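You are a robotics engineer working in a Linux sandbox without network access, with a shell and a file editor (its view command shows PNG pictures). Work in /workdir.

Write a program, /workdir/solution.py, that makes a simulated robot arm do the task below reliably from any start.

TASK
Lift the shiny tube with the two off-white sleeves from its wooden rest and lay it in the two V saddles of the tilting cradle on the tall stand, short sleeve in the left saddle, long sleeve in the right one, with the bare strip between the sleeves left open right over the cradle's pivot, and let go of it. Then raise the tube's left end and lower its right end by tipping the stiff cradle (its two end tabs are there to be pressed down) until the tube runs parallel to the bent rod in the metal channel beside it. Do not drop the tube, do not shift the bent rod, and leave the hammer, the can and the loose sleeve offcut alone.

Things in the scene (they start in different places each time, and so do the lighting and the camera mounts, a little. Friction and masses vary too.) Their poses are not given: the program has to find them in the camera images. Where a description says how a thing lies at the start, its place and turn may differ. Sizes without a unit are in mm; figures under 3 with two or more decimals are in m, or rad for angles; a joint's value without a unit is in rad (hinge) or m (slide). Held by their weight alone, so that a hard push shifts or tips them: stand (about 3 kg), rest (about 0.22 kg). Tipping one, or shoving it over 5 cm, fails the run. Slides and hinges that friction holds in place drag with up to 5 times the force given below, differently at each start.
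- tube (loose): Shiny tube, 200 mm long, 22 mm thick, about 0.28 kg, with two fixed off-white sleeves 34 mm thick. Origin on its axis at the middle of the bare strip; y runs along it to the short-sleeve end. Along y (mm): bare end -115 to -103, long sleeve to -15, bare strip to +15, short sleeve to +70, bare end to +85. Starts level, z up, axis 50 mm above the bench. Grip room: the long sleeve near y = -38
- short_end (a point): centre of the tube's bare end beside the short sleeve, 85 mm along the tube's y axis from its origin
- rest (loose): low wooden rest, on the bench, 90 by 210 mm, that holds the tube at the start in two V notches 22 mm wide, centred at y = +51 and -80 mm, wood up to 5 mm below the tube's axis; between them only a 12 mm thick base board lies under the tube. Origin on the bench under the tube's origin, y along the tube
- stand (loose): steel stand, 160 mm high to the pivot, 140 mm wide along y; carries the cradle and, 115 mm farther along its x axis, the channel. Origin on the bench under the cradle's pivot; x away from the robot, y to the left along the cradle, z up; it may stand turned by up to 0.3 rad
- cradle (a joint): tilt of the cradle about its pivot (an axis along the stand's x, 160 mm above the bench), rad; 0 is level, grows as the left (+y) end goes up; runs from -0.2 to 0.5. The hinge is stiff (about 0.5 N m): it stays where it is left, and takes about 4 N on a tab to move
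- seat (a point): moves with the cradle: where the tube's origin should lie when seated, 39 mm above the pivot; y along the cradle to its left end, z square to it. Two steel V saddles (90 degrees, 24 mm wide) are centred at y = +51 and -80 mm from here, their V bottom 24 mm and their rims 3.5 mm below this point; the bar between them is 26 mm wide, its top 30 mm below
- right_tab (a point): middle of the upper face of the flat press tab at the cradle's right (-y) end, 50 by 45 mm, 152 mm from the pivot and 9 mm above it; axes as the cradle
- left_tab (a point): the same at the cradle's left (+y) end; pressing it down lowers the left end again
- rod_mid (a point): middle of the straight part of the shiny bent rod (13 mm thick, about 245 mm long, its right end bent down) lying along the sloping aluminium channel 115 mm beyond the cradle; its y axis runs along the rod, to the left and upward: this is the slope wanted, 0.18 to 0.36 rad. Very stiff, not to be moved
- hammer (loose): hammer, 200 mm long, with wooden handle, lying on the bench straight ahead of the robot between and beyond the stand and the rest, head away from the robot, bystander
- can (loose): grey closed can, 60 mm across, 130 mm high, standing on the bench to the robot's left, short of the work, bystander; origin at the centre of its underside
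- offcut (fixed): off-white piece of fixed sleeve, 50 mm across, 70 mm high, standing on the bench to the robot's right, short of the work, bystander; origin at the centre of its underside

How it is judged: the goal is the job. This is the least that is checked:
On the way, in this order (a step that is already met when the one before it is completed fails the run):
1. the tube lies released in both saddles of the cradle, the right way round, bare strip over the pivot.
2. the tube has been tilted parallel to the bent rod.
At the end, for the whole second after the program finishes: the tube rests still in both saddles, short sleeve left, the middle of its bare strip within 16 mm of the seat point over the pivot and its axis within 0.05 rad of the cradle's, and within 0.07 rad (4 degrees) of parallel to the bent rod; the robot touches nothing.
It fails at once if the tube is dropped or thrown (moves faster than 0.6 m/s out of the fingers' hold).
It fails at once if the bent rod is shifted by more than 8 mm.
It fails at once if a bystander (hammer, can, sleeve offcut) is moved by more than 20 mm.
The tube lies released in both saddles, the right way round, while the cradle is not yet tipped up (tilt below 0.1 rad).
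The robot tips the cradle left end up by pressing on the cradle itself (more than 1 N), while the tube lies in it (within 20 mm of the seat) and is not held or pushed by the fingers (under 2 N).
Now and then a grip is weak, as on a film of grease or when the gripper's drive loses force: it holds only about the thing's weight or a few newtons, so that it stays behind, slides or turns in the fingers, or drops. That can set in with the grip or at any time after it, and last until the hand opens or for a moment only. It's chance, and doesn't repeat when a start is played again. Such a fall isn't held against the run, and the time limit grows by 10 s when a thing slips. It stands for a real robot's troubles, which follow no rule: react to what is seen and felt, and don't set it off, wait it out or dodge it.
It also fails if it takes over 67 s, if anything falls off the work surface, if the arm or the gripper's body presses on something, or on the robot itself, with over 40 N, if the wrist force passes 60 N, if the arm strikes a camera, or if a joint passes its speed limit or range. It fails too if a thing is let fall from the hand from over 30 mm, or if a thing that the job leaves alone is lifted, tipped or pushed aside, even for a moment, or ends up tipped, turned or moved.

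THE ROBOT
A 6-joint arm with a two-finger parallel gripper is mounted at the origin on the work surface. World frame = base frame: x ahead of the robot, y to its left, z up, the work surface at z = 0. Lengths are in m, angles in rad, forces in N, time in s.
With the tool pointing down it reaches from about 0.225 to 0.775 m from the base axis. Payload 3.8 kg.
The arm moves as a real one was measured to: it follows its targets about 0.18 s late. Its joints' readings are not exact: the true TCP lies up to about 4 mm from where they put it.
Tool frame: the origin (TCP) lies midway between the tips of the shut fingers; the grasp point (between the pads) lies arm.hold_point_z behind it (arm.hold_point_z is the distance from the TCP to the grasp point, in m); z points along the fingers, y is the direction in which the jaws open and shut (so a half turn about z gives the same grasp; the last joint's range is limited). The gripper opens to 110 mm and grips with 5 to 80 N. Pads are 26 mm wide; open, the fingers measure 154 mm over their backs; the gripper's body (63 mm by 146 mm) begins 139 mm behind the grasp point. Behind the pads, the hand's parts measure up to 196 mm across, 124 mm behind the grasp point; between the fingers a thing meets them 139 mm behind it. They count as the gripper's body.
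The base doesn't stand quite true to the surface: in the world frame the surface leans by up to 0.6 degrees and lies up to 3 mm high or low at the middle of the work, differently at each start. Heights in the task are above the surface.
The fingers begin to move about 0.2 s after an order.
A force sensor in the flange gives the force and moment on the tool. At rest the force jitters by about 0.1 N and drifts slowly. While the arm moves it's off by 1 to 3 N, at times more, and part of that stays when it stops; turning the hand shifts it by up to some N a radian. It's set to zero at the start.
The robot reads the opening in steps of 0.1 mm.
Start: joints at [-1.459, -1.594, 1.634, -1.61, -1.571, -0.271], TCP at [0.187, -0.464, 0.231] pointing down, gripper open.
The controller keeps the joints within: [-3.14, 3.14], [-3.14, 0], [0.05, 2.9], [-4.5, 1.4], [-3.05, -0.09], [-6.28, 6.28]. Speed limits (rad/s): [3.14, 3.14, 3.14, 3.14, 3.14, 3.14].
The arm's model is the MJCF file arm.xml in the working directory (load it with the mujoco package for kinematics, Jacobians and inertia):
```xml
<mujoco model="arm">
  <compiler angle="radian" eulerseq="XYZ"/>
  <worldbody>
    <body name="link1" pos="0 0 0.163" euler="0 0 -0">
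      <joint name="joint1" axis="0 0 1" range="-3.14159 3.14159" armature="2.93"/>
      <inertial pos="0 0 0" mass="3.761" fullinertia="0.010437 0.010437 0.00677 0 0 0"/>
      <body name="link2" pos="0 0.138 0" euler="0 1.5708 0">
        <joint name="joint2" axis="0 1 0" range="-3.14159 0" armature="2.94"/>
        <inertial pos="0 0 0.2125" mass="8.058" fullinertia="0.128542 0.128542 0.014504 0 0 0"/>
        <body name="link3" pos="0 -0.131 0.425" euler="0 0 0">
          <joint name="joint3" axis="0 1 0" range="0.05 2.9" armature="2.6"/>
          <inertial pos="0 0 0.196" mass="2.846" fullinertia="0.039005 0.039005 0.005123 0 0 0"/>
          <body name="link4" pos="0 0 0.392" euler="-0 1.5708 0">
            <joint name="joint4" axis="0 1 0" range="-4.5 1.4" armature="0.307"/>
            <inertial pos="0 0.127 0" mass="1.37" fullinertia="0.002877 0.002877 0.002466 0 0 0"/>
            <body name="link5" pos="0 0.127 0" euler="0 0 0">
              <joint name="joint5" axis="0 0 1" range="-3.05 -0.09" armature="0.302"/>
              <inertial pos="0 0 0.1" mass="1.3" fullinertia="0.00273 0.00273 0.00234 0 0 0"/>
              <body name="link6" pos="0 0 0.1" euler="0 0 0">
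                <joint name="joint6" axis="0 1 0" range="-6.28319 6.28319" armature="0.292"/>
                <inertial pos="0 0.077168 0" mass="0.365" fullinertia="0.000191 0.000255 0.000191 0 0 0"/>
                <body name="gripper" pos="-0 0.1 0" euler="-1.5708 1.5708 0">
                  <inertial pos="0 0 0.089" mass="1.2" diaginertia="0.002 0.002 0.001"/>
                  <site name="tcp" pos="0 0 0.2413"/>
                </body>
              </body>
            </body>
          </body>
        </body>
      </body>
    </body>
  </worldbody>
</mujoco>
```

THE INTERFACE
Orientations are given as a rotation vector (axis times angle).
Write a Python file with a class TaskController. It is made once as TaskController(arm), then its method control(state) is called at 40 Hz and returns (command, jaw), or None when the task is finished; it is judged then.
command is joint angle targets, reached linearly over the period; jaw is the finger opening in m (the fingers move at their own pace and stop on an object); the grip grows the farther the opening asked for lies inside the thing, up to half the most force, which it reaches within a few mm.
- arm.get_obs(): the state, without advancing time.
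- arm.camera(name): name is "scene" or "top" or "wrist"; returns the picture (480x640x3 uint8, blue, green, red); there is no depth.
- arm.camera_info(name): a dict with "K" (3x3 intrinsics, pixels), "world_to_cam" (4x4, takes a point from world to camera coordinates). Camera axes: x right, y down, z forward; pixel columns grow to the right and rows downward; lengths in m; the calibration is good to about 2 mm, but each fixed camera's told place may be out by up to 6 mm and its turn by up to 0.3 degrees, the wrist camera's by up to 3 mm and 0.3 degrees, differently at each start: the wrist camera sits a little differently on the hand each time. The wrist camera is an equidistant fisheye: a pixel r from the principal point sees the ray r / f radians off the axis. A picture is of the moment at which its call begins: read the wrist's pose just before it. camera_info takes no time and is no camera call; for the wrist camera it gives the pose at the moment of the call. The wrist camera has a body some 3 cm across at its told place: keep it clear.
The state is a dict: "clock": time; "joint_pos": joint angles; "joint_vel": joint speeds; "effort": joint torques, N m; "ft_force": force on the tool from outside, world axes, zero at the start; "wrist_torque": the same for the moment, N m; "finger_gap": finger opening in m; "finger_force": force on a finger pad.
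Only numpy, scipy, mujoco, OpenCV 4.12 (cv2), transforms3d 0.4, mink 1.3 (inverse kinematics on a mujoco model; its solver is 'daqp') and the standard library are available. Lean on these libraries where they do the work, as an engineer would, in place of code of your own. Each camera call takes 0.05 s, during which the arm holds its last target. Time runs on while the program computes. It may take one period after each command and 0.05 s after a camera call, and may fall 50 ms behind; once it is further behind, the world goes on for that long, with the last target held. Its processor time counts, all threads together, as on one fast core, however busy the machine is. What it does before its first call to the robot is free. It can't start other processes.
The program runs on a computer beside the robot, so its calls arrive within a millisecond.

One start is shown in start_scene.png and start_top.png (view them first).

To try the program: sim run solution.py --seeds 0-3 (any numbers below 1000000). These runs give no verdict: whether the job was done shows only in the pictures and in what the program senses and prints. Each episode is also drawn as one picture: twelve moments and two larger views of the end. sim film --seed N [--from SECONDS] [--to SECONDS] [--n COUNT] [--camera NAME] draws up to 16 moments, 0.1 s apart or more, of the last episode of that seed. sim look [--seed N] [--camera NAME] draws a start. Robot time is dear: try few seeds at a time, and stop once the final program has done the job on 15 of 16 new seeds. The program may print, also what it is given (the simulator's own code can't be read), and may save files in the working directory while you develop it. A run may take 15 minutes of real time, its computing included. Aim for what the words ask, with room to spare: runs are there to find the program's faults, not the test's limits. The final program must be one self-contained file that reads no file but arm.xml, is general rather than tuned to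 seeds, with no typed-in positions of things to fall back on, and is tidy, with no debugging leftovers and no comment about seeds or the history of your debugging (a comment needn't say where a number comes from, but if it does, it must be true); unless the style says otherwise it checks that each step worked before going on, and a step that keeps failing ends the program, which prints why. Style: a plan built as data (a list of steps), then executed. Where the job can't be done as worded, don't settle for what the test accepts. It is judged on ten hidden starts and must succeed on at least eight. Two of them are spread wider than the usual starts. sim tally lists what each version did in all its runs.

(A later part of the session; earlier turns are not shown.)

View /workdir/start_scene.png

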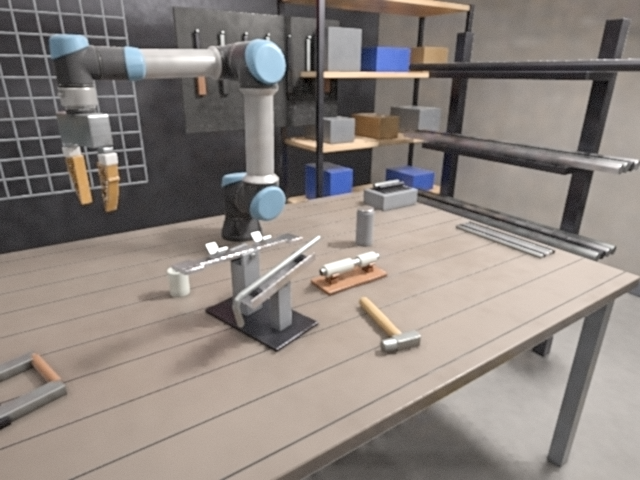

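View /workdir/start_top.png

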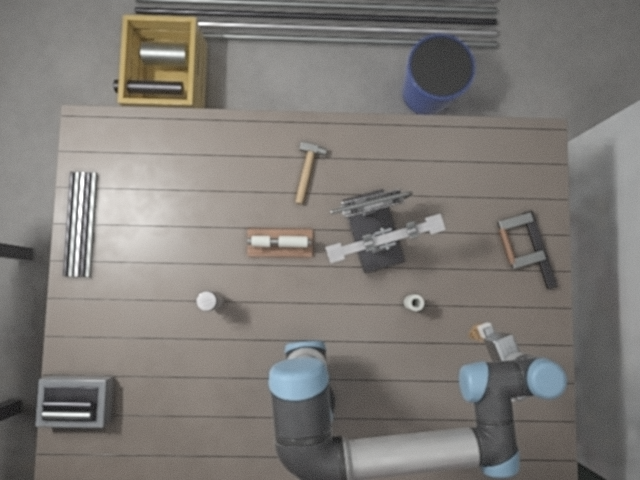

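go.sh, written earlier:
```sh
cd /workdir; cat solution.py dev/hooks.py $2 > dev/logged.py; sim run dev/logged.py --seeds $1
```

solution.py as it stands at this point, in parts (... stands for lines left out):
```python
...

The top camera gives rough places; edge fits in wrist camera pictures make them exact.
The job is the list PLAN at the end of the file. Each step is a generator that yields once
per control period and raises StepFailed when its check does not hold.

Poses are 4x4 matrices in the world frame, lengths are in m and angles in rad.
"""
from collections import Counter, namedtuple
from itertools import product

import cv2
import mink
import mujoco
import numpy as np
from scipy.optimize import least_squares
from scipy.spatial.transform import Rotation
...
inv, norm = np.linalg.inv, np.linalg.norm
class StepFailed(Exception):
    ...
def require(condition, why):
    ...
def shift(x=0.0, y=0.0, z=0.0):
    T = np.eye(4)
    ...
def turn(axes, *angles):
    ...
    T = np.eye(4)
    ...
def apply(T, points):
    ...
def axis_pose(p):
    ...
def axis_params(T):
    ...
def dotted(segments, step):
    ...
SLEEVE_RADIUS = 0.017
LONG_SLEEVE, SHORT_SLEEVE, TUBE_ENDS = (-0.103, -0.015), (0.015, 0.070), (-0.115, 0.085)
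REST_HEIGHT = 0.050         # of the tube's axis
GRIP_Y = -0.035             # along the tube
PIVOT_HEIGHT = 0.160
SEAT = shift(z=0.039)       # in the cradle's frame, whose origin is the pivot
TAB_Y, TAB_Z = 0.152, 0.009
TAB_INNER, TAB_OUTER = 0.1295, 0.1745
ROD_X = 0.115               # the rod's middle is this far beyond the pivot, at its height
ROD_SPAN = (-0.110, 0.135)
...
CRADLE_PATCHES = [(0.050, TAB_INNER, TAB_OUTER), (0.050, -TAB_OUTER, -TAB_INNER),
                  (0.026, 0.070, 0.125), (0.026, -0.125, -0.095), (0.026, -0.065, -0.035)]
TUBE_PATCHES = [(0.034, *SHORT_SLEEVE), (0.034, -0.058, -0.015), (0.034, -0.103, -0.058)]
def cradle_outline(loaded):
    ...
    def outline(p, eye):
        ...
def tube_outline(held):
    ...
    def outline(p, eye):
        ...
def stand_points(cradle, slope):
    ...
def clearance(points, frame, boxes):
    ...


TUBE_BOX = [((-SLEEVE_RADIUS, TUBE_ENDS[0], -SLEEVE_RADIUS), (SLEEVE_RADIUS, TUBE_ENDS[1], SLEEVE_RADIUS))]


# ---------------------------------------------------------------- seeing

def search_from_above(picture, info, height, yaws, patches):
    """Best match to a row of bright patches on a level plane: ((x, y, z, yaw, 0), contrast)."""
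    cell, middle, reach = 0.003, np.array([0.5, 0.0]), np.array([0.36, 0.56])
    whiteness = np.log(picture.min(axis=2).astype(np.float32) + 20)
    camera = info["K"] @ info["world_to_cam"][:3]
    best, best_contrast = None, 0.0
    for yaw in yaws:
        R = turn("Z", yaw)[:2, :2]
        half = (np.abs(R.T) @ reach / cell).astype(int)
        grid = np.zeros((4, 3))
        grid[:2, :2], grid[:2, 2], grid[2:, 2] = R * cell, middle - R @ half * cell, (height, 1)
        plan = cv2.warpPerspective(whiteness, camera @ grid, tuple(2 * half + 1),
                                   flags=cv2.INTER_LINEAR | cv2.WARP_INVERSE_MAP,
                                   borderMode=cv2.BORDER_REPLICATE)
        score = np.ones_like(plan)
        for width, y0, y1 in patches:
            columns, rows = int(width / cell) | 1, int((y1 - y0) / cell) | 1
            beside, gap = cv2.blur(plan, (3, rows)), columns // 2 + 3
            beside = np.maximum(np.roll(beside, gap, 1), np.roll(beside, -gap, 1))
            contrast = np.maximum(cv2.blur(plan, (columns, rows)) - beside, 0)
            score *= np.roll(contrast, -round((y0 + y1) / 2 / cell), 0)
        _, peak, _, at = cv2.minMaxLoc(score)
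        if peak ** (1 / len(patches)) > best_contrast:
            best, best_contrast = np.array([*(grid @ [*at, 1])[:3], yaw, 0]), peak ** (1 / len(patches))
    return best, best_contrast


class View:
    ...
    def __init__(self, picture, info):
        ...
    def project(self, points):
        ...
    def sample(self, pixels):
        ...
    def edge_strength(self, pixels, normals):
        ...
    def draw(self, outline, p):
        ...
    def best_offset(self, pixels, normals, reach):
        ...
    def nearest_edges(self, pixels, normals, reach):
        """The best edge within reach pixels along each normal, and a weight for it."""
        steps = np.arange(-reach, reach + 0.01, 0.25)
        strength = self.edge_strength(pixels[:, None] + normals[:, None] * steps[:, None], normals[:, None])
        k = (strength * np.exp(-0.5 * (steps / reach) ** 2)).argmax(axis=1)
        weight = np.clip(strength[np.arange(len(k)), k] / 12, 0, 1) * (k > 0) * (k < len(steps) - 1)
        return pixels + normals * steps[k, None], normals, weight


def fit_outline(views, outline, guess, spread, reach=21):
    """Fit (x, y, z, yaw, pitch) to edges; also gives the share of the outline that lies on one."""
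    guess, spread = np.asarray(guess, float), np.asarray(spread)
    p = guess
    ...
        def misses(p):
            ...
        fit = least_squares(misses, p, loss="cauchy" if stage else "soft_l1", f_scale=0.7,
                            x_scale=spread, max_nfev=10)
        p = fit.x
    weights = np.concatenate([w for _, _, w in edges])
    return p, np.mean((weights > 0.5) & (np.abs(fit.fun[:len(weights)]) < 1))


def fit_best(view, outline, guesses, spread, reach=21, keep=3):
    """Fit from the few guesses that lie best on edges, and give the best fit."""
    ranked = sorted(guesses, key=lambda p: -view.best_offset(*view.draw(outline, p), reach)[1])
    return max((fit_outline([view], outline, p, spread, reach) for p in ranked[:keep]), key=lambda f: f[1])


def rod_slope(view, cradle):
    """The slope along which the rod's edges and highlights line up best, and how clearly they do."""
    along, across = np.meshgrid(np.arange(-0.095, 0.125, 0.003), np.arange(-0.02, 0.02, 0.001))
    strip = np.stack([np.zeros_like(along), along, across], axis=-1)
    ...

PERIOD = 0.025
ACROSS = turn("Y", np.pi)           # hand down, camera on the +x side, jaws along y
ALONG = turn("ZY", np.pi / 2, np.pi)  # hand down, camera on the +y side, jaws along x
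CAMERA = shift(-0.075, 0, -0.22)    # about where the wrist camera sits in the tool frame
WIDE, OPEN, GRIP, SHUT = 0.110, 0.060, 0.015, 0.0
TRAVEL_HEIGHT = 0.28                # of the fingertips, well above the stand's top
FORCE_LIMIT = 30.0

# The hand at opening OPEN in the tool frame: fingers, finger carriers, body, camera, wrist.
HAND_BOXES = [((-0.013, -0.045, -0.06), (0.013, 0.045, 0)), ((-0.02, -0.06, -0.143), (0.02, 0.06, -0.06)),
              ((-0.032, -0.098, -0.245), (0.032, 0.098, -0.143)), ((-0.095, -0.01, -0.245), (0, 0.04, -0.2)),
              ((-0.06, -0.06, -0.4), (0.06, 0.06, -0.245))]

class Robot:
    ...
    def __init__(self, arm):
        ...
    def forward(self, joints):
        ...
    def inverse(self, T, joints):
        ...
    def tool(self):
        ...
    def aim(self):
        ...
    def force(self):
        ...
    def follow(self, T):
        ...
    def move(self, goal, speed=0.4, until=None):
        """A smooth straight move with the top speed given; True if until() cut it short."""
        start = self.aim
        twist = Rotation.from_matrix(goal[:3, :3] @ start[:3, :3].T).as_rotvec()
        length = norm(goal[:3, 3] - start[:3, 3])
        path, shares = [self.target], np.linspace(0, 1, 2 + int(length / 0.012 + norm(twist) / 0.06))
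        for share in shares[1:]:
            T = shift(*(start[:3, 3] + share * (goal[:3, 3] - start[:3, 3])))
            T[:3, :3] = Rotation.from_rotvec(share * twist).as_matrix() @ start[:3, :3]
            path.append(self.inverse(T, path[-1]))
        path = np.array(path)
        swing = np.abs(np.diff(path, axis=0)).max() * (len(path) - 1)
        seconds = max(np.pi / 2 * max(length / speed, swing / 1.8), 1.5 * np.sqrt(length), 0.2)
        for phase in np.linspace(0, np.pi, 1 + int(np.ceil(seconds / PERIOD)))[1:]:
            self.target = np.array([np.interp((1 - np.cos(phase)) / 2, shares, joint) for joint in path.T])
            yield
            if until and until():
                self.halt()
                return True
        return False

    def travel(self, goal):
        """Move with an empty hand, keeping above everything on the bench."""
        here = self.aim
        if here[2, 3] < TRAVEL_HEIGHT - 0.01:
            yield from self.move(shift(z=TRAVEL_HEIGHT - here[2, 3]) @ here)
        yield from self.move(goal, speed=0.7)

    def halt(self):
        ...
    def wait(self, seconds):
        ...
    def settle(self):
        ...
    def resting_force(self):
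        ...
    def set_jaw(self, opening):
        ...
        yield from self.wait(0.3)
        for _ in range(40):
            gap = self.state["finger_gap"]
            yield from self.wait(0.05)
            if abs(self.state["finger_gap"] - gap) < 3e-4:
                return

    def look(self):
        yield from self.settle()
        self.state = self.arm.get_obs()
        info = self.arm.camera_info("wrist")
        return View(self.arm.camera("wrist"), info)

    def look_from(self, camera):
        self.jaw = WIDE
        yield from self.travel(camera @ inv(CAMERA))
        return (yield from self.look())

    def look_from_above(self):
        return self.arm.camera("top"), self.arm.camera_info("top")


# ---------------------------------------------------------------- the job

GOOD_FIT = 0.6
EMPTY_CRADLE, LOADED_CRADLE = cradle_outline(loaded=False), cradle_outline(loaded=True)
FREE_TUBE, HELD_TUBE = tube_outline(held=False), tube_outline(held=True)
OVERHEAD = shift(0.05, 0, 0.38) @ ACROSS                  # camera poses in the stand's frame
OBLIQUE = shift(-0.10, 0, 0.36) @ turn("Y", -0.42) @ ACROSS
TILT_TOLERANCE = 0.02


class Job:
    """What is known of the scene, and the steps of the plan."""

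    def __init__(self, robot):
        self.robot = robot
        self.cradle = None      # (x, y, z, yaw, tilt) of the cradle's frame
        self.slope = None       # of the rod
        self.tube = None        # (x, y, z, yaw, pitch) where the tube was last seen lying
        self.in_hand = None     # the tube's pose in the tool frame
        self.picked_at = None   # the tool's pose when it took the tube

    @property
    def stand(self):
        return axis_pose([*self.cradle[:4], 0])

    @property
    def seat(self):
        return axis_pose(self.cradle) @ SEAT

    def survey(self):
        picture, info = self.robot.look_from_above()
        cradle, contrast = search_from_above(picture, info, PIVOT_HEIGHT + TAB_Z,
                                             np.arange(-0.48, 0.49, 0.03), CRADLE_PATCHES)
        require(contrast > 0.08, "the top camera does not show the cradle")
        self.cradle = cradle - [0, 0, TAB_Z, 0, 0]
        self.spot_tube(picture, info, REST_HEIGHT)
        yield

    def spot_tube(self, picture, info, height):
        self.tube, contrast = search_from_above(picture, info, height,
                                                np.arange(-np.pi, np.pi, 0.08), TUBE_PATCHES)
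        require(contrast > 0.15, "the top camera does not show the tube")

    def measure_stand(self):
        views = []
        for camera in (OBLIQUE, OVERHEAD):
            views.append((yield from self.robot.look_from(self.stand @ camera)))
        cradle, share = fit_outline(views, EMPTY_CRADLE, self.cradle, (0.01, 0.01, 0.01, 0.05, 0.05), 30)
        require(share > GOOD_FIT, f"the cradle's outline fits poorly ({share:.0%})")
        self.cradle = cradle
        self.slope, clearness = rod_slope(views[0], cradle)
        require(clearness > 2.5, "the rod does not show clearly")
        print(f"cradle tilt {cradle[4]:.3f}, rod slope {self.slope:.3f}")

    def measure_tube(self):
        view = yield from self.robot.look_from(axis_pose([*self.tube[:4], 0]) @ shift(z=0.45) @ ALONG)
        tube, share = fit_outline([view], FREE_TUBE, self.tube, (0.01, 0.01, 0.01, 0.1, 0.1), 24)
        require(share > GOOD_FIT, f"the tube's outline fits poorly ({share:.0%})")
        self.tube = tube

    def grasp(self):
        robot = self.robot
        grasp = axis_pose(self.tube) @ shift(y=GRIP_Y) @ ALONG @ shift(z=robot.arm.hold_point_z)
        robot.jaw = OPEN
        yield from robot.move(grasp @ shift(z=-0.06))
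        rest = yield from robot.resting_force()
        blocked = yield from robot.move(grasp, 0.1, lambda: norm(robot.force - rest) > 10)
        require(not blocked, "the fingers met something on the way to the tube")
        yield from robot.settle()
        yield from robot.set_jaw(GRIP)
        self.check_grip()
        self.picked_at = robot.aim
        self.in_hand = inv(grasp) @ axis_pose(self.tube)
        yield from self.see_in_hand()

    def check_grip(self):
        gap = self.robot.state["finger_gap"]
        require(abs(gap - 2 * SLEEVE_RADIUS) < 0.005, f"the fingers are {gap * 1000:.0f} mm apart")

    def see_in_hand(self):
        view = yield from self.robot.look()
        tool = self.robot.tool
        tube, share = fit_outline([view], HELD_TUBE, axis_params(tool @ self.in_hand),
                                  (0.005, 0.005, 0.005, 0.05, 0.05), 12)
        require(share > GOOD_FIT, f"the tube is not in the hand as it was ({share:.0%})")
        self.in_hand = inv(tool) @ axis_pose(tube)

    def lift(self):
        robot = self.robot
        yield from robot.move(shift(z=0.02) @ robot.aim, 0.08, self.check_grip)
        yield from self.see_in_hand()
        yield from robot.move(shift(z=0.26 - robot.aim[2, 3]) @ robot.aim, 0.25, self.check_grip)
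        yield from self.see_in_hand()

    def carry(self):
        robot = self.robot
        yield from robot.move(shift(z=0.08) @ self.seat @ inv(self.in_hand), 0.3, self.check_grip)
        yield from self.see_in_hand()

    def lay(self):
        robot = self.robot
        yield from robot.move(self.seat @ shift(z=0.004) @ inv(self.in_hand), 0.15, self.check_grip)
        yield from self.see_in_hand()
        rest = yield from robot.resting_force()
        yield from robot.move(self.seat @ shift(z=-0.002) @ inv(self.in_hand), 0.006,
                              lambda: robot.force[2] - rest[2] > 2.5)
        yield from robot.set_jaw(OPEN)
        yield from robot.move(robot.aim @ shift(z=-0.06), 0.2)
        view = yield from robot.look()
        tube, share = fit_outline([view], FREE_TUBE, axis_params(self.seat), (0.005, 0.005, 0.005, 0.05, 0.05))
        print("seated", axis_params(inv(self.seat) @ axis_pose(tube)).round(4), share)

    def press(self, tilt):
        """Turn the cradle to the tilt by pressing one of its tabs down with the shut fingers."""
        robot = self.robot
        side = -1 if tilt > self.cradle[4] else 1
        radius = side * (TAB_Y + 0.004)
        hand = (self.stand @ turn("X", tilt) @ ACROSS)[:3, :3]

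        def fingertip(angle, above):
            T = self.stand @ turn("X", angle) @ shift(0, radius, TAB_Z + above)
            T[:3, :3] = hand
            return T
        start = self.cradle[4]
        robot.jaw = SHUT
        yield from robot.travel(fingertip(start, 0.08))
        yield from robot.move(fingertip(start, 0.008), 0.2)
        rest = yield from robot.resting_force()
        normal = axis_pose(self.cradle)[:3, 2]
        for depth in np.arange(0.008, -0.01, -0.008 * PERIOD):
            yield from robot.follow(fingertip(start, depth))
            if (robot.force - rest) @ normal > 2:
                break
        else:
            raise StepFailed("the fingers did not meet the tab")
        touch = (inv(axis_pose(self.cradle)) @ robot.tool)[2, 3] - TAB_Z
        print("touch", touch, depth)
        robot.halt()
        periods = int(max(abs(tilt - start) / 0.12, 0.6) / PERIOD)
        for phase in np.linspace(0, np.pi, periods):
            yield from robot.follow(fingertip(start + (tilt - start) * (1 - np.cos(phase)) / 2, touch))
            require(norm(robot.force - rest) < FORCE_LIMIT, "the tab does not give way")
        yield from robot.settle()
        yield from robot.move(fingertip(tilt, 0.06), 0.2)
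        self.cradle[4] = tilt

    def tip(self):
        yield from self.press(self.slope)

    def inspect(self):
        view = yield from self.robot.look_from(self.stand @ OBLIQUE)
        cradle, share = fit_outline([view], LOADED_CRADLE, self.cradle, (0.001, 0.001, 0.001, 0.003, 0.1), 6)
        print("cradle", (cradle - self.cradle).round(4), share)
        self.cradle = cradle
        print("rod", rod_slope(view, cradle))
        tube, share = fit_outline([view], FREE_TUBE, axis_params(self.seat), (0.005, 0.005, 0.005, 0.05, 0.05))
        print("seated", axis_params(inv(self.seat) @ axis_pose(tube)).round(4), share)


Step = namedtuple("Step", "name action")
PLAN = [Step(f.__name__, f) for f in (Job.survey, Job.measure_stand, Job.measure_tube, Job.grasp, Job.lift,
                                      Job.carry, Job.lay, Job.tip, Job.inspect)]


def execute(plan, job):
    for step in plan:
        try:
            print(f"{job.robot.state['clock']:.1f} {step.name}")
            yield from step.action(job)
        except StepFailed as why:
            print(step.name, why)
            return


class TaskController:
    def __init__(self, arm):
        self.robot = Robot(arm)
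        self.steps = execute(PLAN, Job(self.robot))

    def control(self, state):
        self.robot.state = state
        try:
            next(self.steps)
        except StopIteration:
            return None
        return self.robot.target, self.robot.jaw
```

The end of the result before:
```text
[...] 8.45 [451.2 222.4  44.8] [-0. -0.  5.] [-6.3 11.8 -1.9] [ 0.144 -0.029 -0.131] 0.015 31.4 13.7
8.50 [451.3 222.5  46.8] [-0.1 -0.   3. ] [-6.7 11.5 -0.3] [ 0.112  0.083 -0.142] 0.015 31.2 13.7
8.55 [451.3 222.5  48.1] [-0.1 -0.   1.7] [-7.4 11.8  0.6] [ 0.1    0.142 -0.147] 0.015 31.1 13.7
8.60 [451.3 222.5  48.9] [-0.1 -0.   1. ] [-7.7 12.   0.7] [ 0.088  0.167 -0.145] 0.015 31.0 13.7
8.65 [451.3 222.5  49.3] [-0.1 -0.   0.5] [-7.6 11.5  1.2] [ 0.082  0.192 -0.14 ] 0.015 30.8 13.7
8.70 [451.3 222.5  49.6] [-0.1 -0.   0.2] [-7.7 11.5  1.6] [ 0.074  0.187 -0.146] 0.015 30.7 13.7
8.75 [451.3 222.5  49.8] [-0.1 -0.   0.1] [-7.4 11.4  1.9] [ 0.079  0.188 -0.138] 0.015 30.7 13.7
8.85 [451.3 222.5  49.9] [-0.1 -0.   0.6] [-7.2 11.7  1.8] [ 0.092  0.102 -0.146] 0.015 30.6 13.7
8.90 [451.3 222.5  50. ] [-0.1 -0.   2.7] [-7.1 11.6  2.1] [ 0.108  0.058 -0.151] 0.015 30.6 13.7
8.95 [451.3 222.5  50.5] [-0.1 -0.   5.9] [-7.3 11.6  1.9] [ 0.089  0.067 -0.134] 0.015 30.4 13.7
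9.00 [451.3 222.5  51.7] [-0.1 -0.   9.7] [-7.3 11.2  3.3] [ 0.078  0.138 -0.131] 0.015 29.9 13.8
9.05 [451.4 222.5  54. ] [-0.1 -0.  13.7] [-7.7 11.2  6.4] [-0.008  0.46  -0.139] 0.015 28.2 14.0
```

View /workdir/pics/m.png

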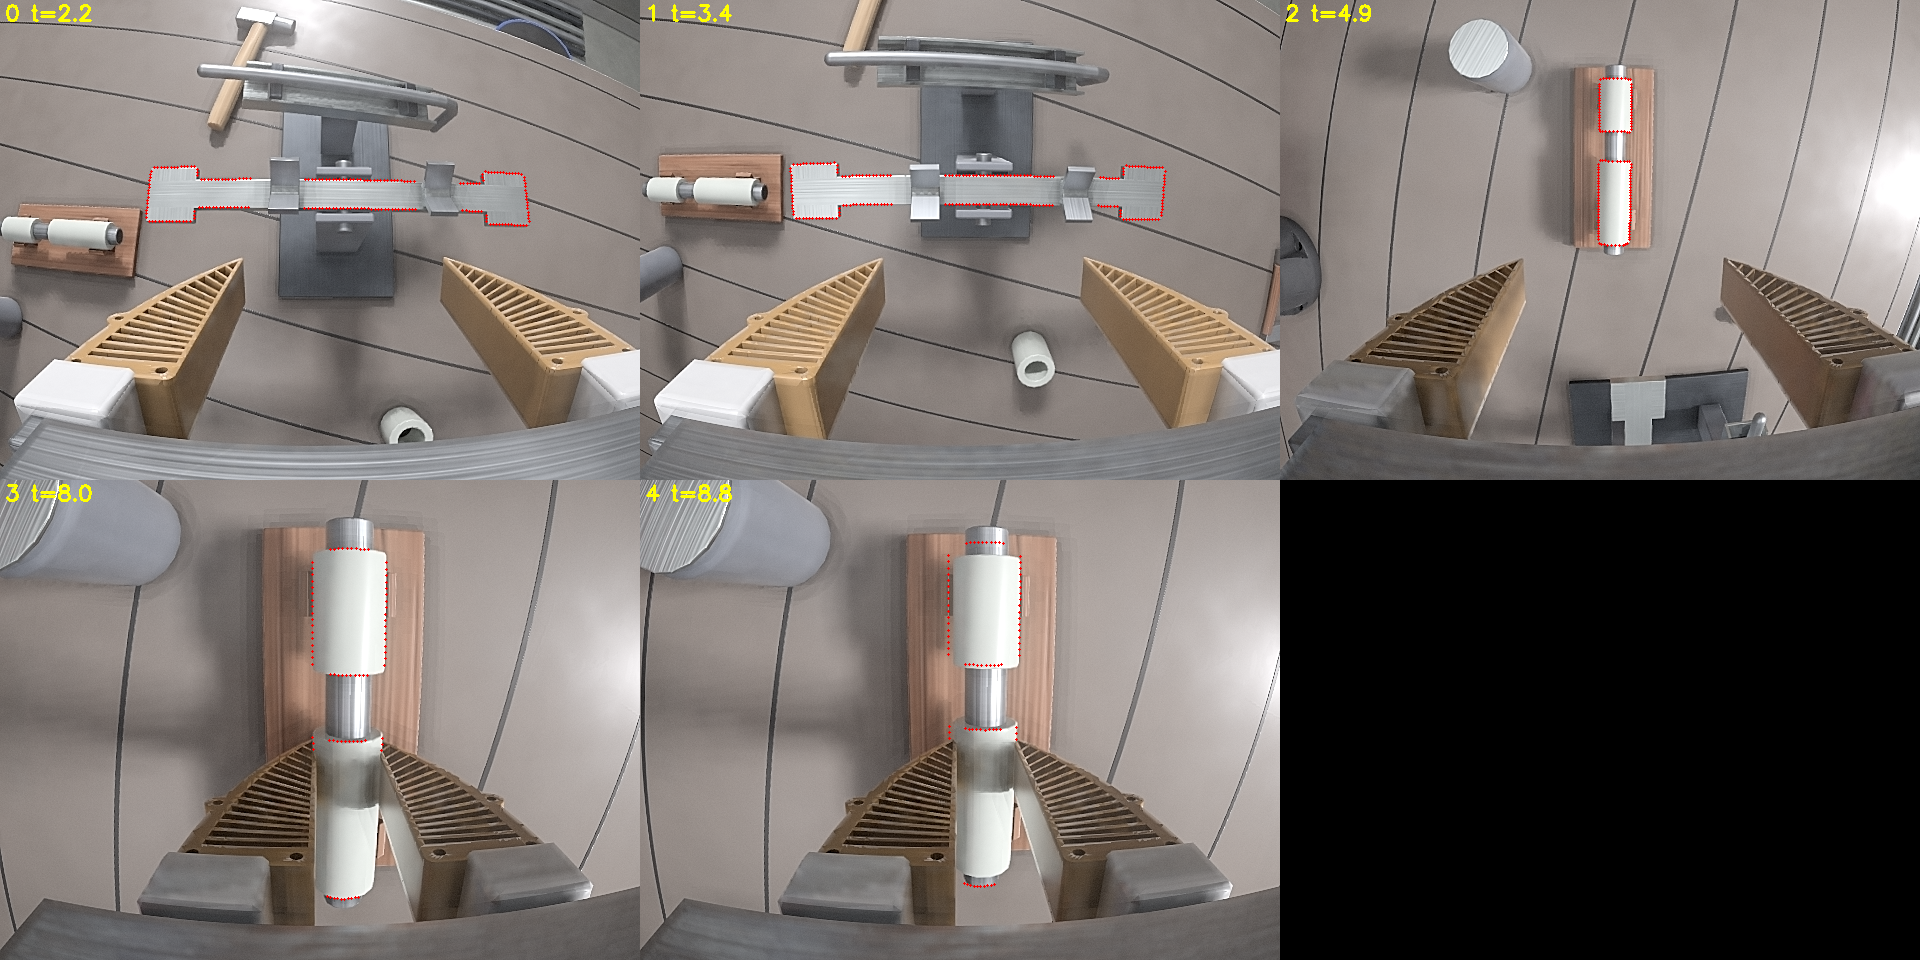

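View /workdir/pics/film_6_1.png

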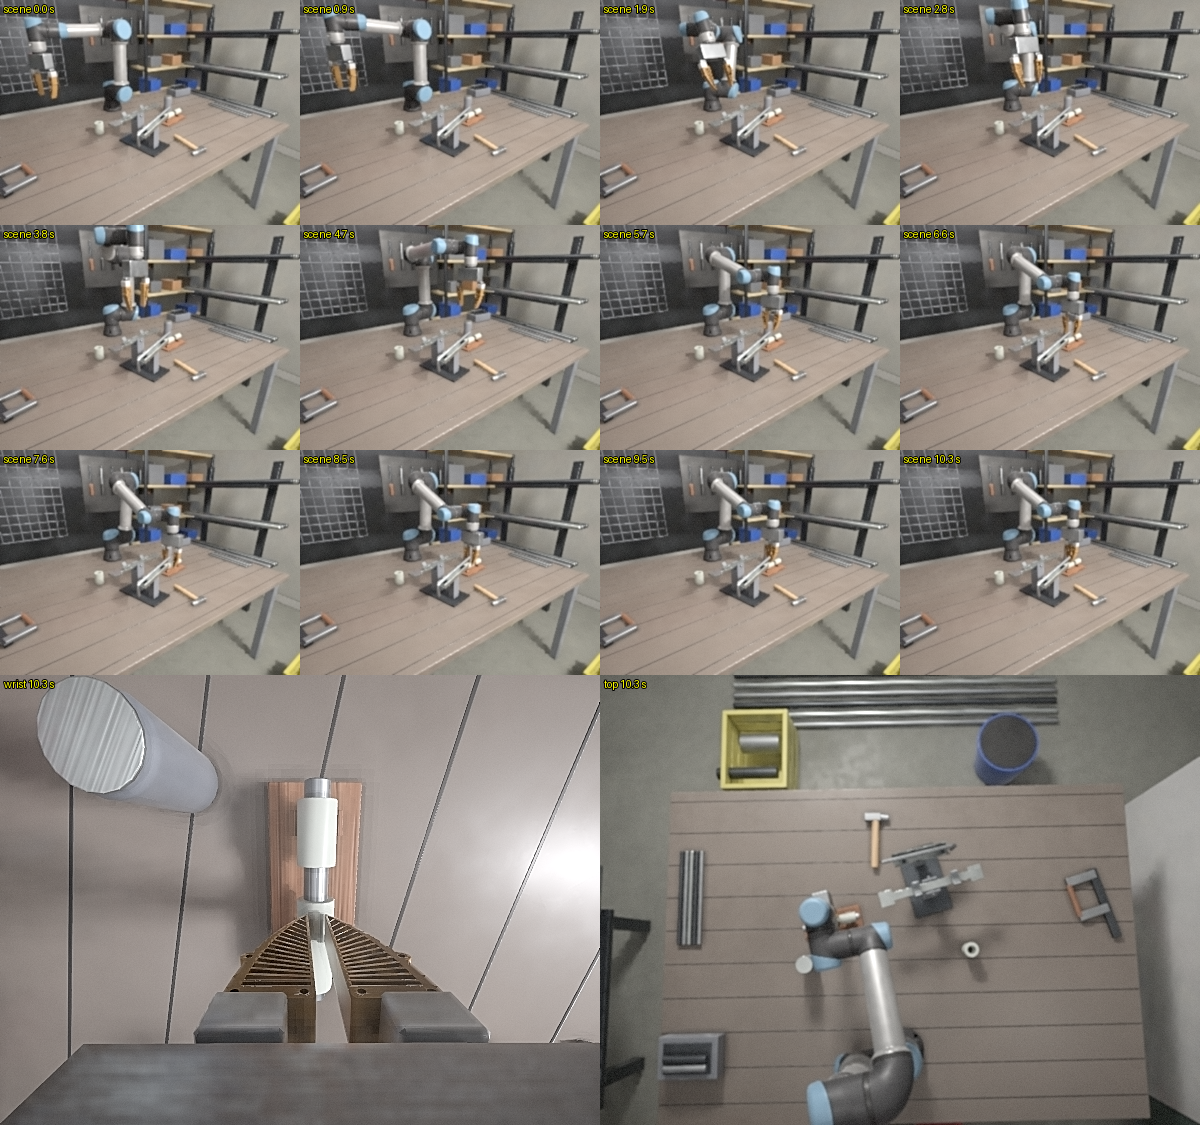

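```bash
cd /workdir; python - <<'E'
s=open('solution.py').read()
i=s.index("# ---------------------------------------------------------------- the job")
s=s[:i]+'''# ---------------------------------------------------------------- the job

GOOD_CRADLE_FIT, GOOD_TUBE_FIT = 0.65, 0.75     # shares of the outline found in the picture
EMPTY_CRADLE, CRADLE_ENDS = cradle_outline(loaded=False), cradle_outline(loaded=True)
FREE_TUBE, HELD_TUBE = tube_outline(held=False), tube_outline(held=True)
OVERHEAD = shift(0.05, 0, 0.38) @ ACROSS        # camera poses in the stand's frame
OBLIQUE = shift(-0.10, 0, 0.36) @ turn("Y", -0.42) @ ACROSS
TUBE_SPREAD = (0.01, 0.01, 0.01, 0.1, 0.1)
CARRY_HEIGHT = 0.235                            # of the tube's underside, above the stand's top
ROOM = 0.02                                     # wanted between the stand and the hand or tube
MAX_LEAN = 0.7                                  # of the hand, to level a tube that has turned in it
FIRM_GRIP = 25.0                                # N on a pad
TILT_TOLERANCE = 0.015


def roomiest(options, room):
    """The first of the options that leaves enough room, or else the one that leaves the most."""
    best, most = None, -1.0
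    for option in options:
        left = room(option)
        if left >= ROOM:
            return option, left
        if left > most + 0.002:
            best, most = option, left
    return best, most


class Job:
    """What is known of the scene, and the actions that the plan's steps are made of."""

    def __init__(self, robot):
        self.robot = robot
        self.cradle = None      # (x, y, z, yaw, tilt) of the cradle's frame
        self.slope = None       # of the rod
        self.tube = None        # (x, y, z, yaw, pitch) of the tube where it is thought to lie
        self.seated = False     # the tube was seen lying right in the saddles
        self.in_hand = None     # the tube's pose in the tool frame while it is held
        self.held_edges = None  # pixels and normals of the held tube's outline when last measured
        self.held_gap = None    # finger opening at that time

    @property
    def stand(self):
        return axis_pose([*self.cradle[:4], 0])

    @property
    def seat(self):
        return axis_pose(self.cradle) @ SEAT

    # ---- finding things

    def survey(self):
        picture, info = self.robot.look_from_above()
        cradle, contrast = search_from_above(picture, info, PIVOT_HEIGHT + TAB_Z,
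                                             np.arange(-0.48, 0.49, 0.03), CRADLE_PATCHES)
        require(contrast > 0.08, "the top camera does not show the cradle")
        self.cradle = cradle - [0, 0, TAB_Z, 0, 0]
        self.spot_tube(picture, info, REST_HEIGHT)
        yield

    def spot_tube(self, picture, info, height):
        """Find the tube in a top camera picture, leaving out the cradle, which is as bright."""
        outline = apply(axis_pose(self.cradle), [(x, y, TAB_Z) for x in (-0.02, 0.02) for y in (-0.17, 0.17)])
        tube, contrast = search_from_above(picture, info, height, np.arange(-np.pi, np.pi, 0.08),
                                           TUBE_PATCHES, leave_out=outline)
        require(contrast > 0.12, "the top camera does not show the tube")
        self.tube = tube

    def measure_stand(self):
        views = []
        for camera in (OBLIQUE, OVERHEAD):
            views.append((yield from self.robot.look_from(self.stand @ camera)))
        outline = EMPTY_CRADLE if self.slope is None else CRADLE_ENDS
        guesses = [[*self.cradle[:4], tilt] for tilt in np.arange(-0.2, 0.51, 0.1)]
        cradle, share = fit_best(views, outline, guesses, (0.01, 0.01, 0.01, 0.05, 0.1), reach=24)
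        require(share > GOOD_CRADLE_FIT, f"the cradle's outline fits poorly ({share:.0%})")
        self.cradle = cradle
        self.slope, clearness = rod_slope(views[0], cradle)
        require(clearness > 2.5, "the rod does not show clearly")

    def measure_tube(self):
        """Look at where the tube should be; it may lie the other way round, higher or aslant."""
        lying = axis_pose([*self.tube[:4], 0])
        view = yield from self.robot.look_from(lying @ shift(0, 0.04, 0.45) @ ALONG)
        tube, share = fit_outline([view], FREE_TUBE, self.tube, TUBE_SPREAD, reach=24)
        if share < 0.9:
            guesses = [axis_params(lying @ shift(0, -0.015, z) @ turn("ZX", flip + yaw, pitch) @ shift(y=0.015))
                       for z, flip, yaw, pitch in product((0, 0.03), (0, np.pi), (-0.1, 0, 0.1), (-0.25, 0, 0.25))]
            tube, share = max((tube, share), fit_best([view], FREE_TUBE, guesses, TUBE_SPREAD, reach=24, keep=5),
                              key=lambda fit: fit[1])
        require(share > GOOD_TUBE_FIT, f"the tube is not where it was expected ({share:.0%})")
        self.note_tube(tube)

    def note_tube(self, tube):
        self.tube = tube
        x, y, z, yaw, pitch = axis_params(inv(self.seat) @ axis_pose(tube))
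        self.seated = abs(y) < 0.007 and max(abs(x), abs(z)) < 0.008 and max(abs(yaw), abs(pitch)) < 0.06

    def search_tube(self):
        """Look for a lost tube: on the cradle, then, with the arm out of the way, on the bench."""
        view = yield from self.robot.look_from(self.stand @ OVERHEAD)
        guesses = [axis_params(self.seat @ shift(y=y) @ turn("X", pitch))
                   for y, pitch in product((-0.06, -0.03, 0, 0.03, 0.06), (-0.15, 0, 0.15))]
        tube, share = fit_best([view], FREE_TUBE, guesses, TUBE_SPREAD)
        if share > GOOD_TUBE_FIT:
            self.tube = tube
            return
        yield from self.robot.travel(shift(z=0.1) @ self.robot.home)
        yield from self.robot.settle()
        self.spot_tube(*self.robot.look_from_above(), 0.03)

    # ---- holding the tube

    def grasp(self):
        robot = self.robot
        obstacles = stand_points(self.cradle, self.slope)
        on_flat = self.tube[2] < self.cradle[2] - PIVOT_HEIGHT + 0.04
        depth = 0.012 if on_flat else robot.arm.hold_point_z

        def hand_at(slant):
            return axis_pose(self.tube) @ shift(y=GRIP_Y) @ turn("YX", *slant) @ ALONG @ shift(z=depth)

        def room(slant):
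            return min(clearance(obstacles, hand_at(slant) @ shift(z=-back), HAND_BOXES)
                       for back in np.arange(0, 0.25, 0.04))
        slant = (0, 0)
        if self.tube[2] < self.cradle[2]:
            slants = product((0, -0.25, 0.25, -0.5, 0.5), (0, -0.2, 0.2, -0.4, 0.4))
            slant, left = roomiest(sorted(slants, key=norm), room)
            require(left > 0.004, "the tube lies where the stand leaves no room for the hand")

        hand = hand_at(slant)
        robot.jaw = OPEN
        yield from robot.travel(hand @ shift(z=min((TRAVEL_HEIGHT - hand[2, 3]) / hand[2, 2], -0.05)))
        yield from robot.move_gently(hand @ shift(z=-0.05), 0.35)
        view = yield from robot.look()
        tube, share = fit_outline([view], FREE_TUBE, self.tube, TUBE_SPREAD)
        require(share > GOOD_TUBE_FIT, f"the tube does not show between the fingers ({share:.0%})")
        self.tube, hand = tube, None
        hand, rest = hand_at(slant), robot.force
        if (yield from robot.move(hand, 0.06 if on_flat else 0.1, lambda: norm(robot.force - rest) > 7)):
            require(norm(robot.tool[:3, 3] - hand[:3, 3]) < 0.007, "the fingers met something beside the tube")
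            yield from robot.move(robot.aim @ shift(z=-0.002))
        yield from robot.settle()
        yield from robot.set_jaw(GRIP)
        self.in_hand = inv(robot.tool) @ axis_pose(self.tube)
        yield from self.measure_in_hand()
        self.tube = axis_params(robot.tool @ self.in_hand)

    def measure_in_hand(self):
        """See how the tube lies in the hand; it may have slid or turned about the pads."""
        robot = self.robot
        view = yield from robot.look()
        gap, tool = robot.state["finger_gap"], robot.tool
        require(gap > GRIP + 0.004, "the tube is not in the hand")
        tube, share = fit_outline([view], HELD_TUBE, axis_params(tool @ self.in_hand), TUBE_SPREAD, reach=6)
        if share < 0.9:
            pads = shift(z=-robot.arm.hold_point_z)
            guesses = [axis_params(tool @ shift(z=slide) @ pads @ turn("Y", swing) @ inv(pads) @ self.in_hand)
                       for slide, swing in product((0, 0.008, 0.016), np.arange(-0.4, 1.45, 0.08))]
            tube, share = max((tube, share), fit_best([view], HELD_TUBE, guesses, TUBE_SPREAD, reach=9, keep=4),
                              key=lambda fit: fit[1])
        require(share > 0.6, f"the tube does not show clearly in the hand ({share:.0%})")
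        self.in_hand, self.held_gap = inv(tool) @ axis_pose(tube), gap
        pixels, normals = view.draw(HELD_TUBE, tube)
        clear = view.on_edges(pixels, normals)
        self.held_edges = pixels[clear], normals[clear]

    def grip_is_firm(self):
        state = self.robot.state
        return state["finger_force"] > FIRM_GRIP and abs(state["finger_gap"] - self.held_gap) < 0.001

    def haul(self, goal, speed):
        """Move with the tube, feeling the grip all the time and glancing at the tube now and then."""
        robot = self.robot
        for period, _ in enumerate(robot.move_gently(goal, speed), start=1):
            yield
            slipping = not self.grip_is_firm()
            if not slipping and period % 10 == 0:
                slipping = robot.glance().on_edges(*self.held_edges).mean() < 0.5
            if slipping:
                robot.halt()
                raise StepFailed("the tube is slipping")

    def check_hold(self):
        before = self.in_hand
        yield from self.measure_in_hand()
        ends = [(0, y, 0) for y in TUBE_ENDS]
        moved = norm(apply(self.in_hand, ends) - apply(before, ends), axis=1).max()
        require(moved < 0.005, f"the tube has moved {moved * 1000:.0f} mm in the hand")
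        require(self.grip_is_firm(), "the grip is weak")

    def rise_to_carry(self, tool):
        """How far the tool must rise for the tube in it to pass over the stand."""
        ends = apply(tool @ self.in_hand, [(0, y, 0) for y in TUBE_ENDS])
        return max(0.0, CARRY_HEIGHT + SLEEVE_RADIUS - ends[:, 2].min())

    def lift(self):
        """Free the tube, step aside if the stand overhangs it, and rise above the stand."""
        robot = self.robot
        yield from self.haul(shift(z=0.012) @ robot.aim, 0.06)
        yield from self.check_hold()
        obstacles = stand_points(self.cradle, self.slope)
        low = shift(z=0.018) @ robot.aim
        rise = self.rise_to_carry(low)

        def room(aside):
            poses = [shift(*aside / 2) @ low] + [shift(*aside, z) @ low for z in np.linspace(0, rise, 8)]
            return min(min(clearance(obstacles, T, HAND_BOXES), clearance(obstacles, T @ self.in_hand, TUBE_BOX))
                       for T in poses)
        aside = np.zeros(2)
        if self.tube[2] < self.cradle[2]:
            away = np.arctan2(*(self.tube[:2] - self.cradle[:2])[::-1])
            aside, _ = roomiest([aside] + [far * np.array([np.cos(away + a), np.sin(away + a)])
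                                           for far in (0.025, 0.05, 0.08, 0.12) for a in (0, -0.8, 0.8)], room)
        if aside.any():
            yield from self.haul(low, 0.15)
            yield from self.haul(shift(*aside) @ low, 0.15)
        yield from self.haul(shift(*aside, rise) @ low, 0.3)

    def hand_for(self, place):
        """Tool pose that holds the tube at a place, with the hand upright about the tube's axis."""
        tool = place @ inv(self.in_hand)
        fingers = place[:3, :3].T @ tool[:3, 2]
        return place @ turn("Y", np.arctan2(fingers[0], -fingers[2])) @ inv(self.in_hand)

    def carry(self):
        hand = self.hand_for(self.seat)
        yield from self.haul(shift(z=self.rise_to_carry(hand)) @ hand, 0.3)
        yield from self.check_hold()

    def lay(self):
        yield from self.haul(self.hand_for(self.seat @ shift(z=0.004)), 0.12)
        yield from self.check_hold()
        yield from self.touch_down(self.hand_for(self.seat @ shift(z=-0.002)))
        self.tube = axis_params(self.seat)
        yield from self.let_go()

    def touch_down(self, hand):
        robot = self.robot
        rest = yield from robot.resting_force()
        yield from robot.move(hand, 0.008, lambda: robot.force[2] - rest[2] > 2.5)

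    def let_go(self):
        robot = self.robot
        self.in_hand = None
        yield from robot.set_jaw(OPEN)
        yield from robot.move(robot.aim @ shift(z=-0.05), 0.2)

    def check_seated(self):
        view = yield from self.robot.look()
        tube, share = fit_outline([view], FREE_TUBE, self.tube, TUBE_SPREAD)
        require(share > GOOD_TUBE_FIT, f"the tube does not show in the saddles ({share:.0%})")
        self.note_tube(tube)
        require(self.seated, "the tube does not lie right in the saddles")

    def put_down(self):
        """After trouble, free the hand: set the tube down where it came from or on the cradle, whichever is nearer."""
        robot = self.robot
        yield from robot.settle()
        if self.in_hand is not None and robot.state["finger_gap"] > GRIP + 0.004:
            yield from self.measure_in_hand()
            here = (robot.tool @ self.in_hand)[:2, 3]
            place = min(axis_pose(self.tube), self.seat, key=lambda T: norm(T[:2, 3] - here))
            self.tube = axis_params(place)
            yield from self.set_down(place)
        yield from self.let_go()

    def set_down(self, place):
        """Lower a tube that may hang aslant: its low sleeve lands first and the tube pivots level on it."""
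        robot = self.robot

        def in_place():
            return axis_params(inv(place) @ robot.tool @ self.in_hand)

        def hand_holding(pitch, above):
            """The tool, turned as it is about the pads, when the tube slants up from its low support."""
            support = 0.051 if pitch < 0 else -0.080
            tube = (place @ shift(0, support, above + 0.02 * abs(np.sin(pitch))) @ turn("X", pitch)
                    @ shift(y=-support))
            return tube @ inv(pads) @ turn("X", slant - pitch) @ pads @ inv(self.in_hand)

        def held():
            return robot.state["finger_gap"] > GRIP + 0.004

        pads = shift(y=-apply(inv(self.in_hand), (0, 0, -robot.arm.hold_point_z))[1])
        slant = in_place()[4]
        if norm(in_place()[:2]) > 0.03:
            yield from robot.move_gently(shift(z=self.rise_to_carry(robot.aim)) @ robot.aim, 0.2)
            over = hand_holding(slant, 0)
            yield from robot.move_gently(shift(z=self.rise_to_carry(over)) @ over, 0.25)
            yield from self.measure_in_hand()
            slant = in_place()[4]
        rest = yield from robot.resting_force()
        for pitch in np.linspace(slant, 0, 2 + int(abs(slant) / 0.2)):
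            if (yield from robot.move(hand_holding(pitch, 0.002), 0.15,
                                      lambda: norm(robot.force - rest) > 15 or not held())):
                break

    # ---- tipping the cradle

    def press(self, tilt):
        """Turn the cradle to the tilt by pressing one of its tabs down with the shut fingers."""
        robot = self.robot
        start = self.cradle[4]
        radius = (TAB_Y + 0.004) * (-1 if tilt > start else 1)
        hand = (self.stand @ turn("X", tilt if radius < 0 else min(tilt, 0)) @ ACROSS)[:3, :3]

        def fingertips(angle, above):
            T = self.stand @ turn("X", angle) @ shift(0, radius, TAB_Z + above)
            T[:3, :3] = hand
            return T
        robot.jaw = SHUT
        over = fingertips(start, 0.06)
        yield from robot.travel(shift(z=max(0, TRAVEL_HEIGHT - over[2, 3])) @ over)
        yield from robot.move_gently(fingertips(start, 0.009), 0.2)
        rest = yield from robot.resting_force()
        normal = axis_pose(self.cradle)[:3, 2]
        for above in np.arange(0.009, -0.012, -0.008 * PERIOD):
            yield from robot.follow(fingertips(start, above))
            if (robot.force - rest) @ normal > 2.5:
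                break
        else:
            raise StepFailed("the fingers did not meet the tab")
        touch = (inv(axis_pose(self.cradle)) @ robot.tool)[2, 3] - TAB_Z
        print("touch", touch, above)
        for phase in np.linspace(0, np.pi, int(max(abs(tilt - start) / 0.12, 0.6) / PERIOD)):
            self.cradle[4] = start + (tilt - start) * (1 - np.cos(phase)) / 2
            yield from robot.follow(fingertips(self.cradle[4], touch))
            require(norm(robot.force - rest) < FORCE_LIMIT, "the tab does not give way")
        yield from robot.settle()
        yield from self.back_off()

    def back_off(self):
        self.robot.halt()
        yield from self.robot.move(self.robot.aim @ shift(z=-0.06), 0.2)

    def measure_tilt(self):
        view = yield from self.robot.look_from(self.stand @ OBLIQUE)
        guesses = [self.cradle + [0, 0, 0, 0, off] for off in np.arange(-0.12, 0.13, 0.03)]
        cradle, share = fit_best([view], CRADLE_ENDS, guesses, (0.001, 0.001, 0.0005, 0.003, 0.1), reach=3)
        require(share > GOOD_CRADLE_FIT, f"the cradle's outline fits poorly ({share:.0%})")
        print("cradle", (cradle - self.cradle).round(4), share, rod_slope(view, cradle))
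        self.cradle = cradle
        return view

    def level(self):
        yield from self.press(0.0)
        yield from self.measure_tilt()
        require(self.is_level(), f"the cradle still tilts by {self.cradle[4]:.2f} rad")

    def is_level(self):
        return abs(self.cradle[4]) < 0.06

    def is_parallel(self):
        return abs(self.cradle[4] - self.slope) < TILT_TOLERANCE

    def tip(self):
        yield from self.press(self.slope)

    def check_result(self):
        view = yield from self.measure_tilt()
        require(self.is_parallel(), f"the cradle tilts by {self.cradle[4]:.3f} rad, the rod by {self.slope:.3f}")
        tube, share = fit_outline([view], FREE_TUBE, axis_params(self.seat), (0.005, 0.005, 0.002, 0.05, 0.05))
        off = norm(tube[:3] - self.seat[:3, 3])
        require(share > 0.6 and off < 0.012, "the tube no longer lies right in the saddles")
        print(f"Tube {off * 1000:.0f} mm from the seat, sloping {tube[4]:.3f} rad; "
              f"cradle {self.cradle[4]:.3f} rad, rod {self.slope:.3f} rad.")


# ---------------------------------------------------------------- the plan

# skip: leave the step out when this holds. On failure, run the remedies, then go on at the step
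# named by resume (the same one if None). A step may fail fewer times than its tries.
Step = namedtuple("Step", "name action skip remedies resume tries", defaults=(None, (), None, 3))


def seated(job):
    return job.seated


PLAN = [
    Step("survey", Job.survey),
    Step("measure stand", Job.measure_stand),
    Step("level cradle", Job.level, Job.is_level, [Job.back_off], "measure stand"),
    Step("measure tube", Job.measure_tube, None, [Job.search_tube], "measure stand", tries=4),
    Step("grasp", Job.grasp, seated, [Job.put_down], "measure tube", tries=4),
    Step("lift", Job.lift, seated, [Job.put_down], "measure tube", tries=5),
    Step("carry", Job.carry, seated, [Job.put_down], "measure stand"),
    Step("lay", Job.lay, seated, [Job.put_down], "measure stand"),
    Step("check seating", Job.check_seated, seated, [], "measure stand"),
    Step("tip", Job.tip, Job.is_parallel, [Job.back_off, Job.measure_tilt]),
    Step("check result", Job.check_result, None, [], "tip", tries=4),
]


def execute(plan, job):
    """Run the steps in order, until all have worked or one keeps failing."""
    names, failures, at = [step.name for step in plan], Counter(), 0
    while at < len(plan):
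        step = plan[at]
        try:
            if not (step.skip and step.skip(job)):
                yield from step.action(job)
            at += 1
            continue
        except StepFailed as why:
            print(f"{job.robot.state['clock']:.1f} s, {step.name}: {why}.")
        failures[step.name] += 1
        try:
            for remedy in step.remedies:
                yield from remedy(job)
        except StepFailed as why:
            print(f"{job.robot.state['clock']:.1f} s, recovering from that: {why}.")
        if failures[step.name] >= step.tries:
            print(f"Giving up: the step '{step.name}' failed {step.tries} times.")
            return
        at = names.index(step.resume or step.name)
    print("Done.")


'''+s[s.index("class TaskController"):]
s=s.replace('''def search_from_above(picture, info, height, yaws, patches):
    """Best match to a row of bright patches on a level plane: ((x, y, z, yaw, 0), contrast)."""''','''def search_from_above(picture, info, height, yaws, patches, leave_out=None):
    """Best match to a row of bright patches on a level plane: ((x, y, z, yaw, 0), contrast).

    No patch may be centred in what the camera sees within the world points leave_out.
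    """''')
s=s.replace('''    best, best_contrast = None, 0.0
''','''    allowed = np.ones(whiteness.shape, np.uint8)
    if leave_out is not None:
        corners = leave_out @ camera[:, :3].T + camera[:, 3]
        cv2.fillConvexPoly(allowed, cv2.convexHull(np.int32(corners[:, :2] / corners[:, 2:] + 0.5)), 0)
    best, best_contrast = None, 0.0
''')
s=s.replace('''        score = np.ones_like(plan)
''','''        free = cv2.warpPerspective(allowed, camera @ grid, tuple(2 * half + 1),
                                   flags=cv2.INTER_NEAREST | cv2.WARP_INVERSE_MAP)
        score = np.ones_like(plan)
''').replace("- beside, 0)\n","- beside, 0) * free\n")
s=s.replace('''def fit_best(view, outline, guesses, spread, reach=21, keep=3):
    """Fit from the few guesses that lie best on edges, and give the best fit."""
    ranked = sorted(guesses, key=lambda p: -view.best_offset(*view.draw(outline, p), reach)[1])
    return max((fit_outline([view], outline, p, spread, reach) for p in ranked[:keep]), key=lambda f: f[1])
''','''def fit_best(views, outline, guesses, spread, reach=21, keep=2):
    """Fit from the few guesses that lie best on edges, and give the best fit."""
    def score(p):
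        return sum(view.best_offset(*view.draw(outline, p), reach)[1] for view in views)
    ranked = sorted(guesses, key=score, reverse=True)
    return max((fit_outline(views, outline, p, spread, reach) for p in ranked[:keep]), key=lambda fit: fit[1])
''')
s=s.replace('''        return pixels + normals * steps[k, None], normals, weight
''','''        return pixels + normals * steps[k, None], normals, weight

    def on_edges(self, pixels, normals):
        """Which of the pixels lie on a clear edge."""
        found, _, weight = self.nearest_edges(pixels, normals, 3)
        return (weight > 0.7) & (norm(found - pixels, axis=1) < 1.6)
''')
s=s.replace('''    def travel(self, goal):''','''    def move_gently(self, goal, speed):
        """A move that fails if the force jumps; the reading's slow change as the hand turns is no jump."""
        recent = deque([self.force], maxlen=8)

        def bumped():
            recent.append(self.force)
            return norm(recent[-1] - recent[0]) > BUMP_FORCE
        require(not (yield from self.move(goal, speed, bumped)), "the hand bumped into something")

    def travel(self, goal):''')
s=s.replace('''        path = np.array(path)
''','''        path = np.array(path)
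        if norm(twist) > 2:  # go round the way that leaves the last joint near the middle of its working range
            path[:, 5] -= 2 * np.pi * np.round((path[-1, 5] + 1.3) / (2 * np.pi)) * shares
''')
s=s.replace("FORCE_LIMIT = 30.0","BUMP_FORCE, FORCE_LIMIT = 12.0, 35.0").replace("Counter, namedtuple","Counter, deque, namedtuple")
s=s.replace('''    def look(self):
        yield from self.settle()
        self.state = self.arm.get_obs()
        info = self.arm.camera_info("wrist")
        return View(self.arm.camera("wrist"), info)
''','''    def glance(self):
        self.state = self.arm.get_obs()
        info = self.arm.camera_info("wrist")
        return View(self.arm.camera("wrist"), info)

    def look(self):
        yield from self.settle()
        return self.glance()
''')
s=s.replace("self.tube, hand = tube, None\n","self.tube = tube\n")
open('solution.py','w').write(s)
E
cat >> dev/hooks.py <<'E'
def _wrap(st):
    def act(job):
        t=job.robot.state['clock']
        yield from st.action(job)
        _LOG.setdefault('steps',[]).append((st.name,t))
        if st.name in('measure stand','measure tube','check seating'): print('  %.1f'%t,st.name,job.cradle.round(3) if 'stand' in st.name else job.tube.round(3) if 'tube' in st.name else axis_params(inv(job.seat)@axis_pose(job.tube)).round(4),round(job.slope,3))
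    return st._replace(action=act)
PLAN=[_wrap(s) for s in PLAN]
E
sed -i 's/sel=\[int(a) for a in sys.argv\[2:\]\] or range(len(L\[.views.\]))/sel=[int(a) for a in sys.argv[2:]] or sorted({f[0] for f in L["fits"]})/' dev/show.py
bash dev/go.sh 1-2
```

```text
seed 1: ran (26.92 s, 0.85 s of it while the program computed)
  peaks (forces smoothed over 0.04 s; joint_speed as a share of its limit): {'wrist_N': 6.9, 'joint_speed': 0.53}
  printed:
      0.5 measure stand [ 0.553 -0.1    0.158  0.264  0.025] 0.234
      3.4 measure tube [ 0.443  0.257  0.048  0.21  -0.01 ] 0.234
      16.1 check seating [-0.0003 -0.0003 -0.0007 -0.0004 -0.0121] 0.234
    touch 0.0010640971549317011 -0.00040000000000002534
    cradle [-0.0006  0.0002 -0.0002 -0.0089 -0.0117] 0.9814814814814815 (np.float64(0.2200000000000001), np.float32(12.262398))
    Tube 3 mm from the seat, sloping 0.221 rad; cradle 0.222 rad, rod 0.234 rad.
    Done.
    LOG 18452421
seed 2: ran (51.53 s, 1.66 s of it while the program computed)
  peaks (forces smoothed over 0.04 s; joint_speed as a share of its limit): {'wrist_N': 5.24, 'joint_speed': 0.55}
  printed:
      0.5 measure stand [ 0.554  0.168  0.159 -0.254  0.013] 0.266
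      4.5 measure tube [ 0.639 -0.141  0.045 -0.241 -0.02 ] 0.266
    10.3 s, lift: the tube is slipping.
      11.8 measure tube [ 0.639 -0.142  0.045 -0.24  -0.027] 0.266
    16.9 s, lift: the tube has moved 13 mm in the hand.
      18.7 measure tube [ 0.639 -0.143  0.045 -0.236 -0.023] 0.266
    27.5 s, carry: the tube has moved 15 mm in the hand.
      29.9 measure stand [ 0.553  0.168  0.159 -0.254  0.015] 0.268
      33.6 measure tube [ 0.558  0.167  0.196 -0.255 -0.018] 0.268
    touch 0.0014740400828840237 -2.42861286636753e-17
    cradle [ 0.0015  0.0012 -0.0017 -0.002  -0.0195] 0.9351851851851852 (np.float64(0.2640000000000001), np.float32(15.074773))
    43.7 s, check result: the cradle tilts by 0.249 rad, the rod by 0.268.
    touch 0.001247250197681871 -0.0002000000000000248
    cradle [ 0.      0.0001 -0.0002 -0.0004 -0.0046] 0.9444444444444444 (np.float64(0.2640000000000001), np.float32(15.441406))
    Tube 1 mm from the seat, sloping 0.264 rad; cradle 0.263 rad, rod 0.268 rad.
    Done.
    LOG 18511760
seed 1 drawn, picture: /workdir/pics/film_8_1.png
seed 2 drawn, picture: /workdir/pics/film_8_2.png
2 run
```

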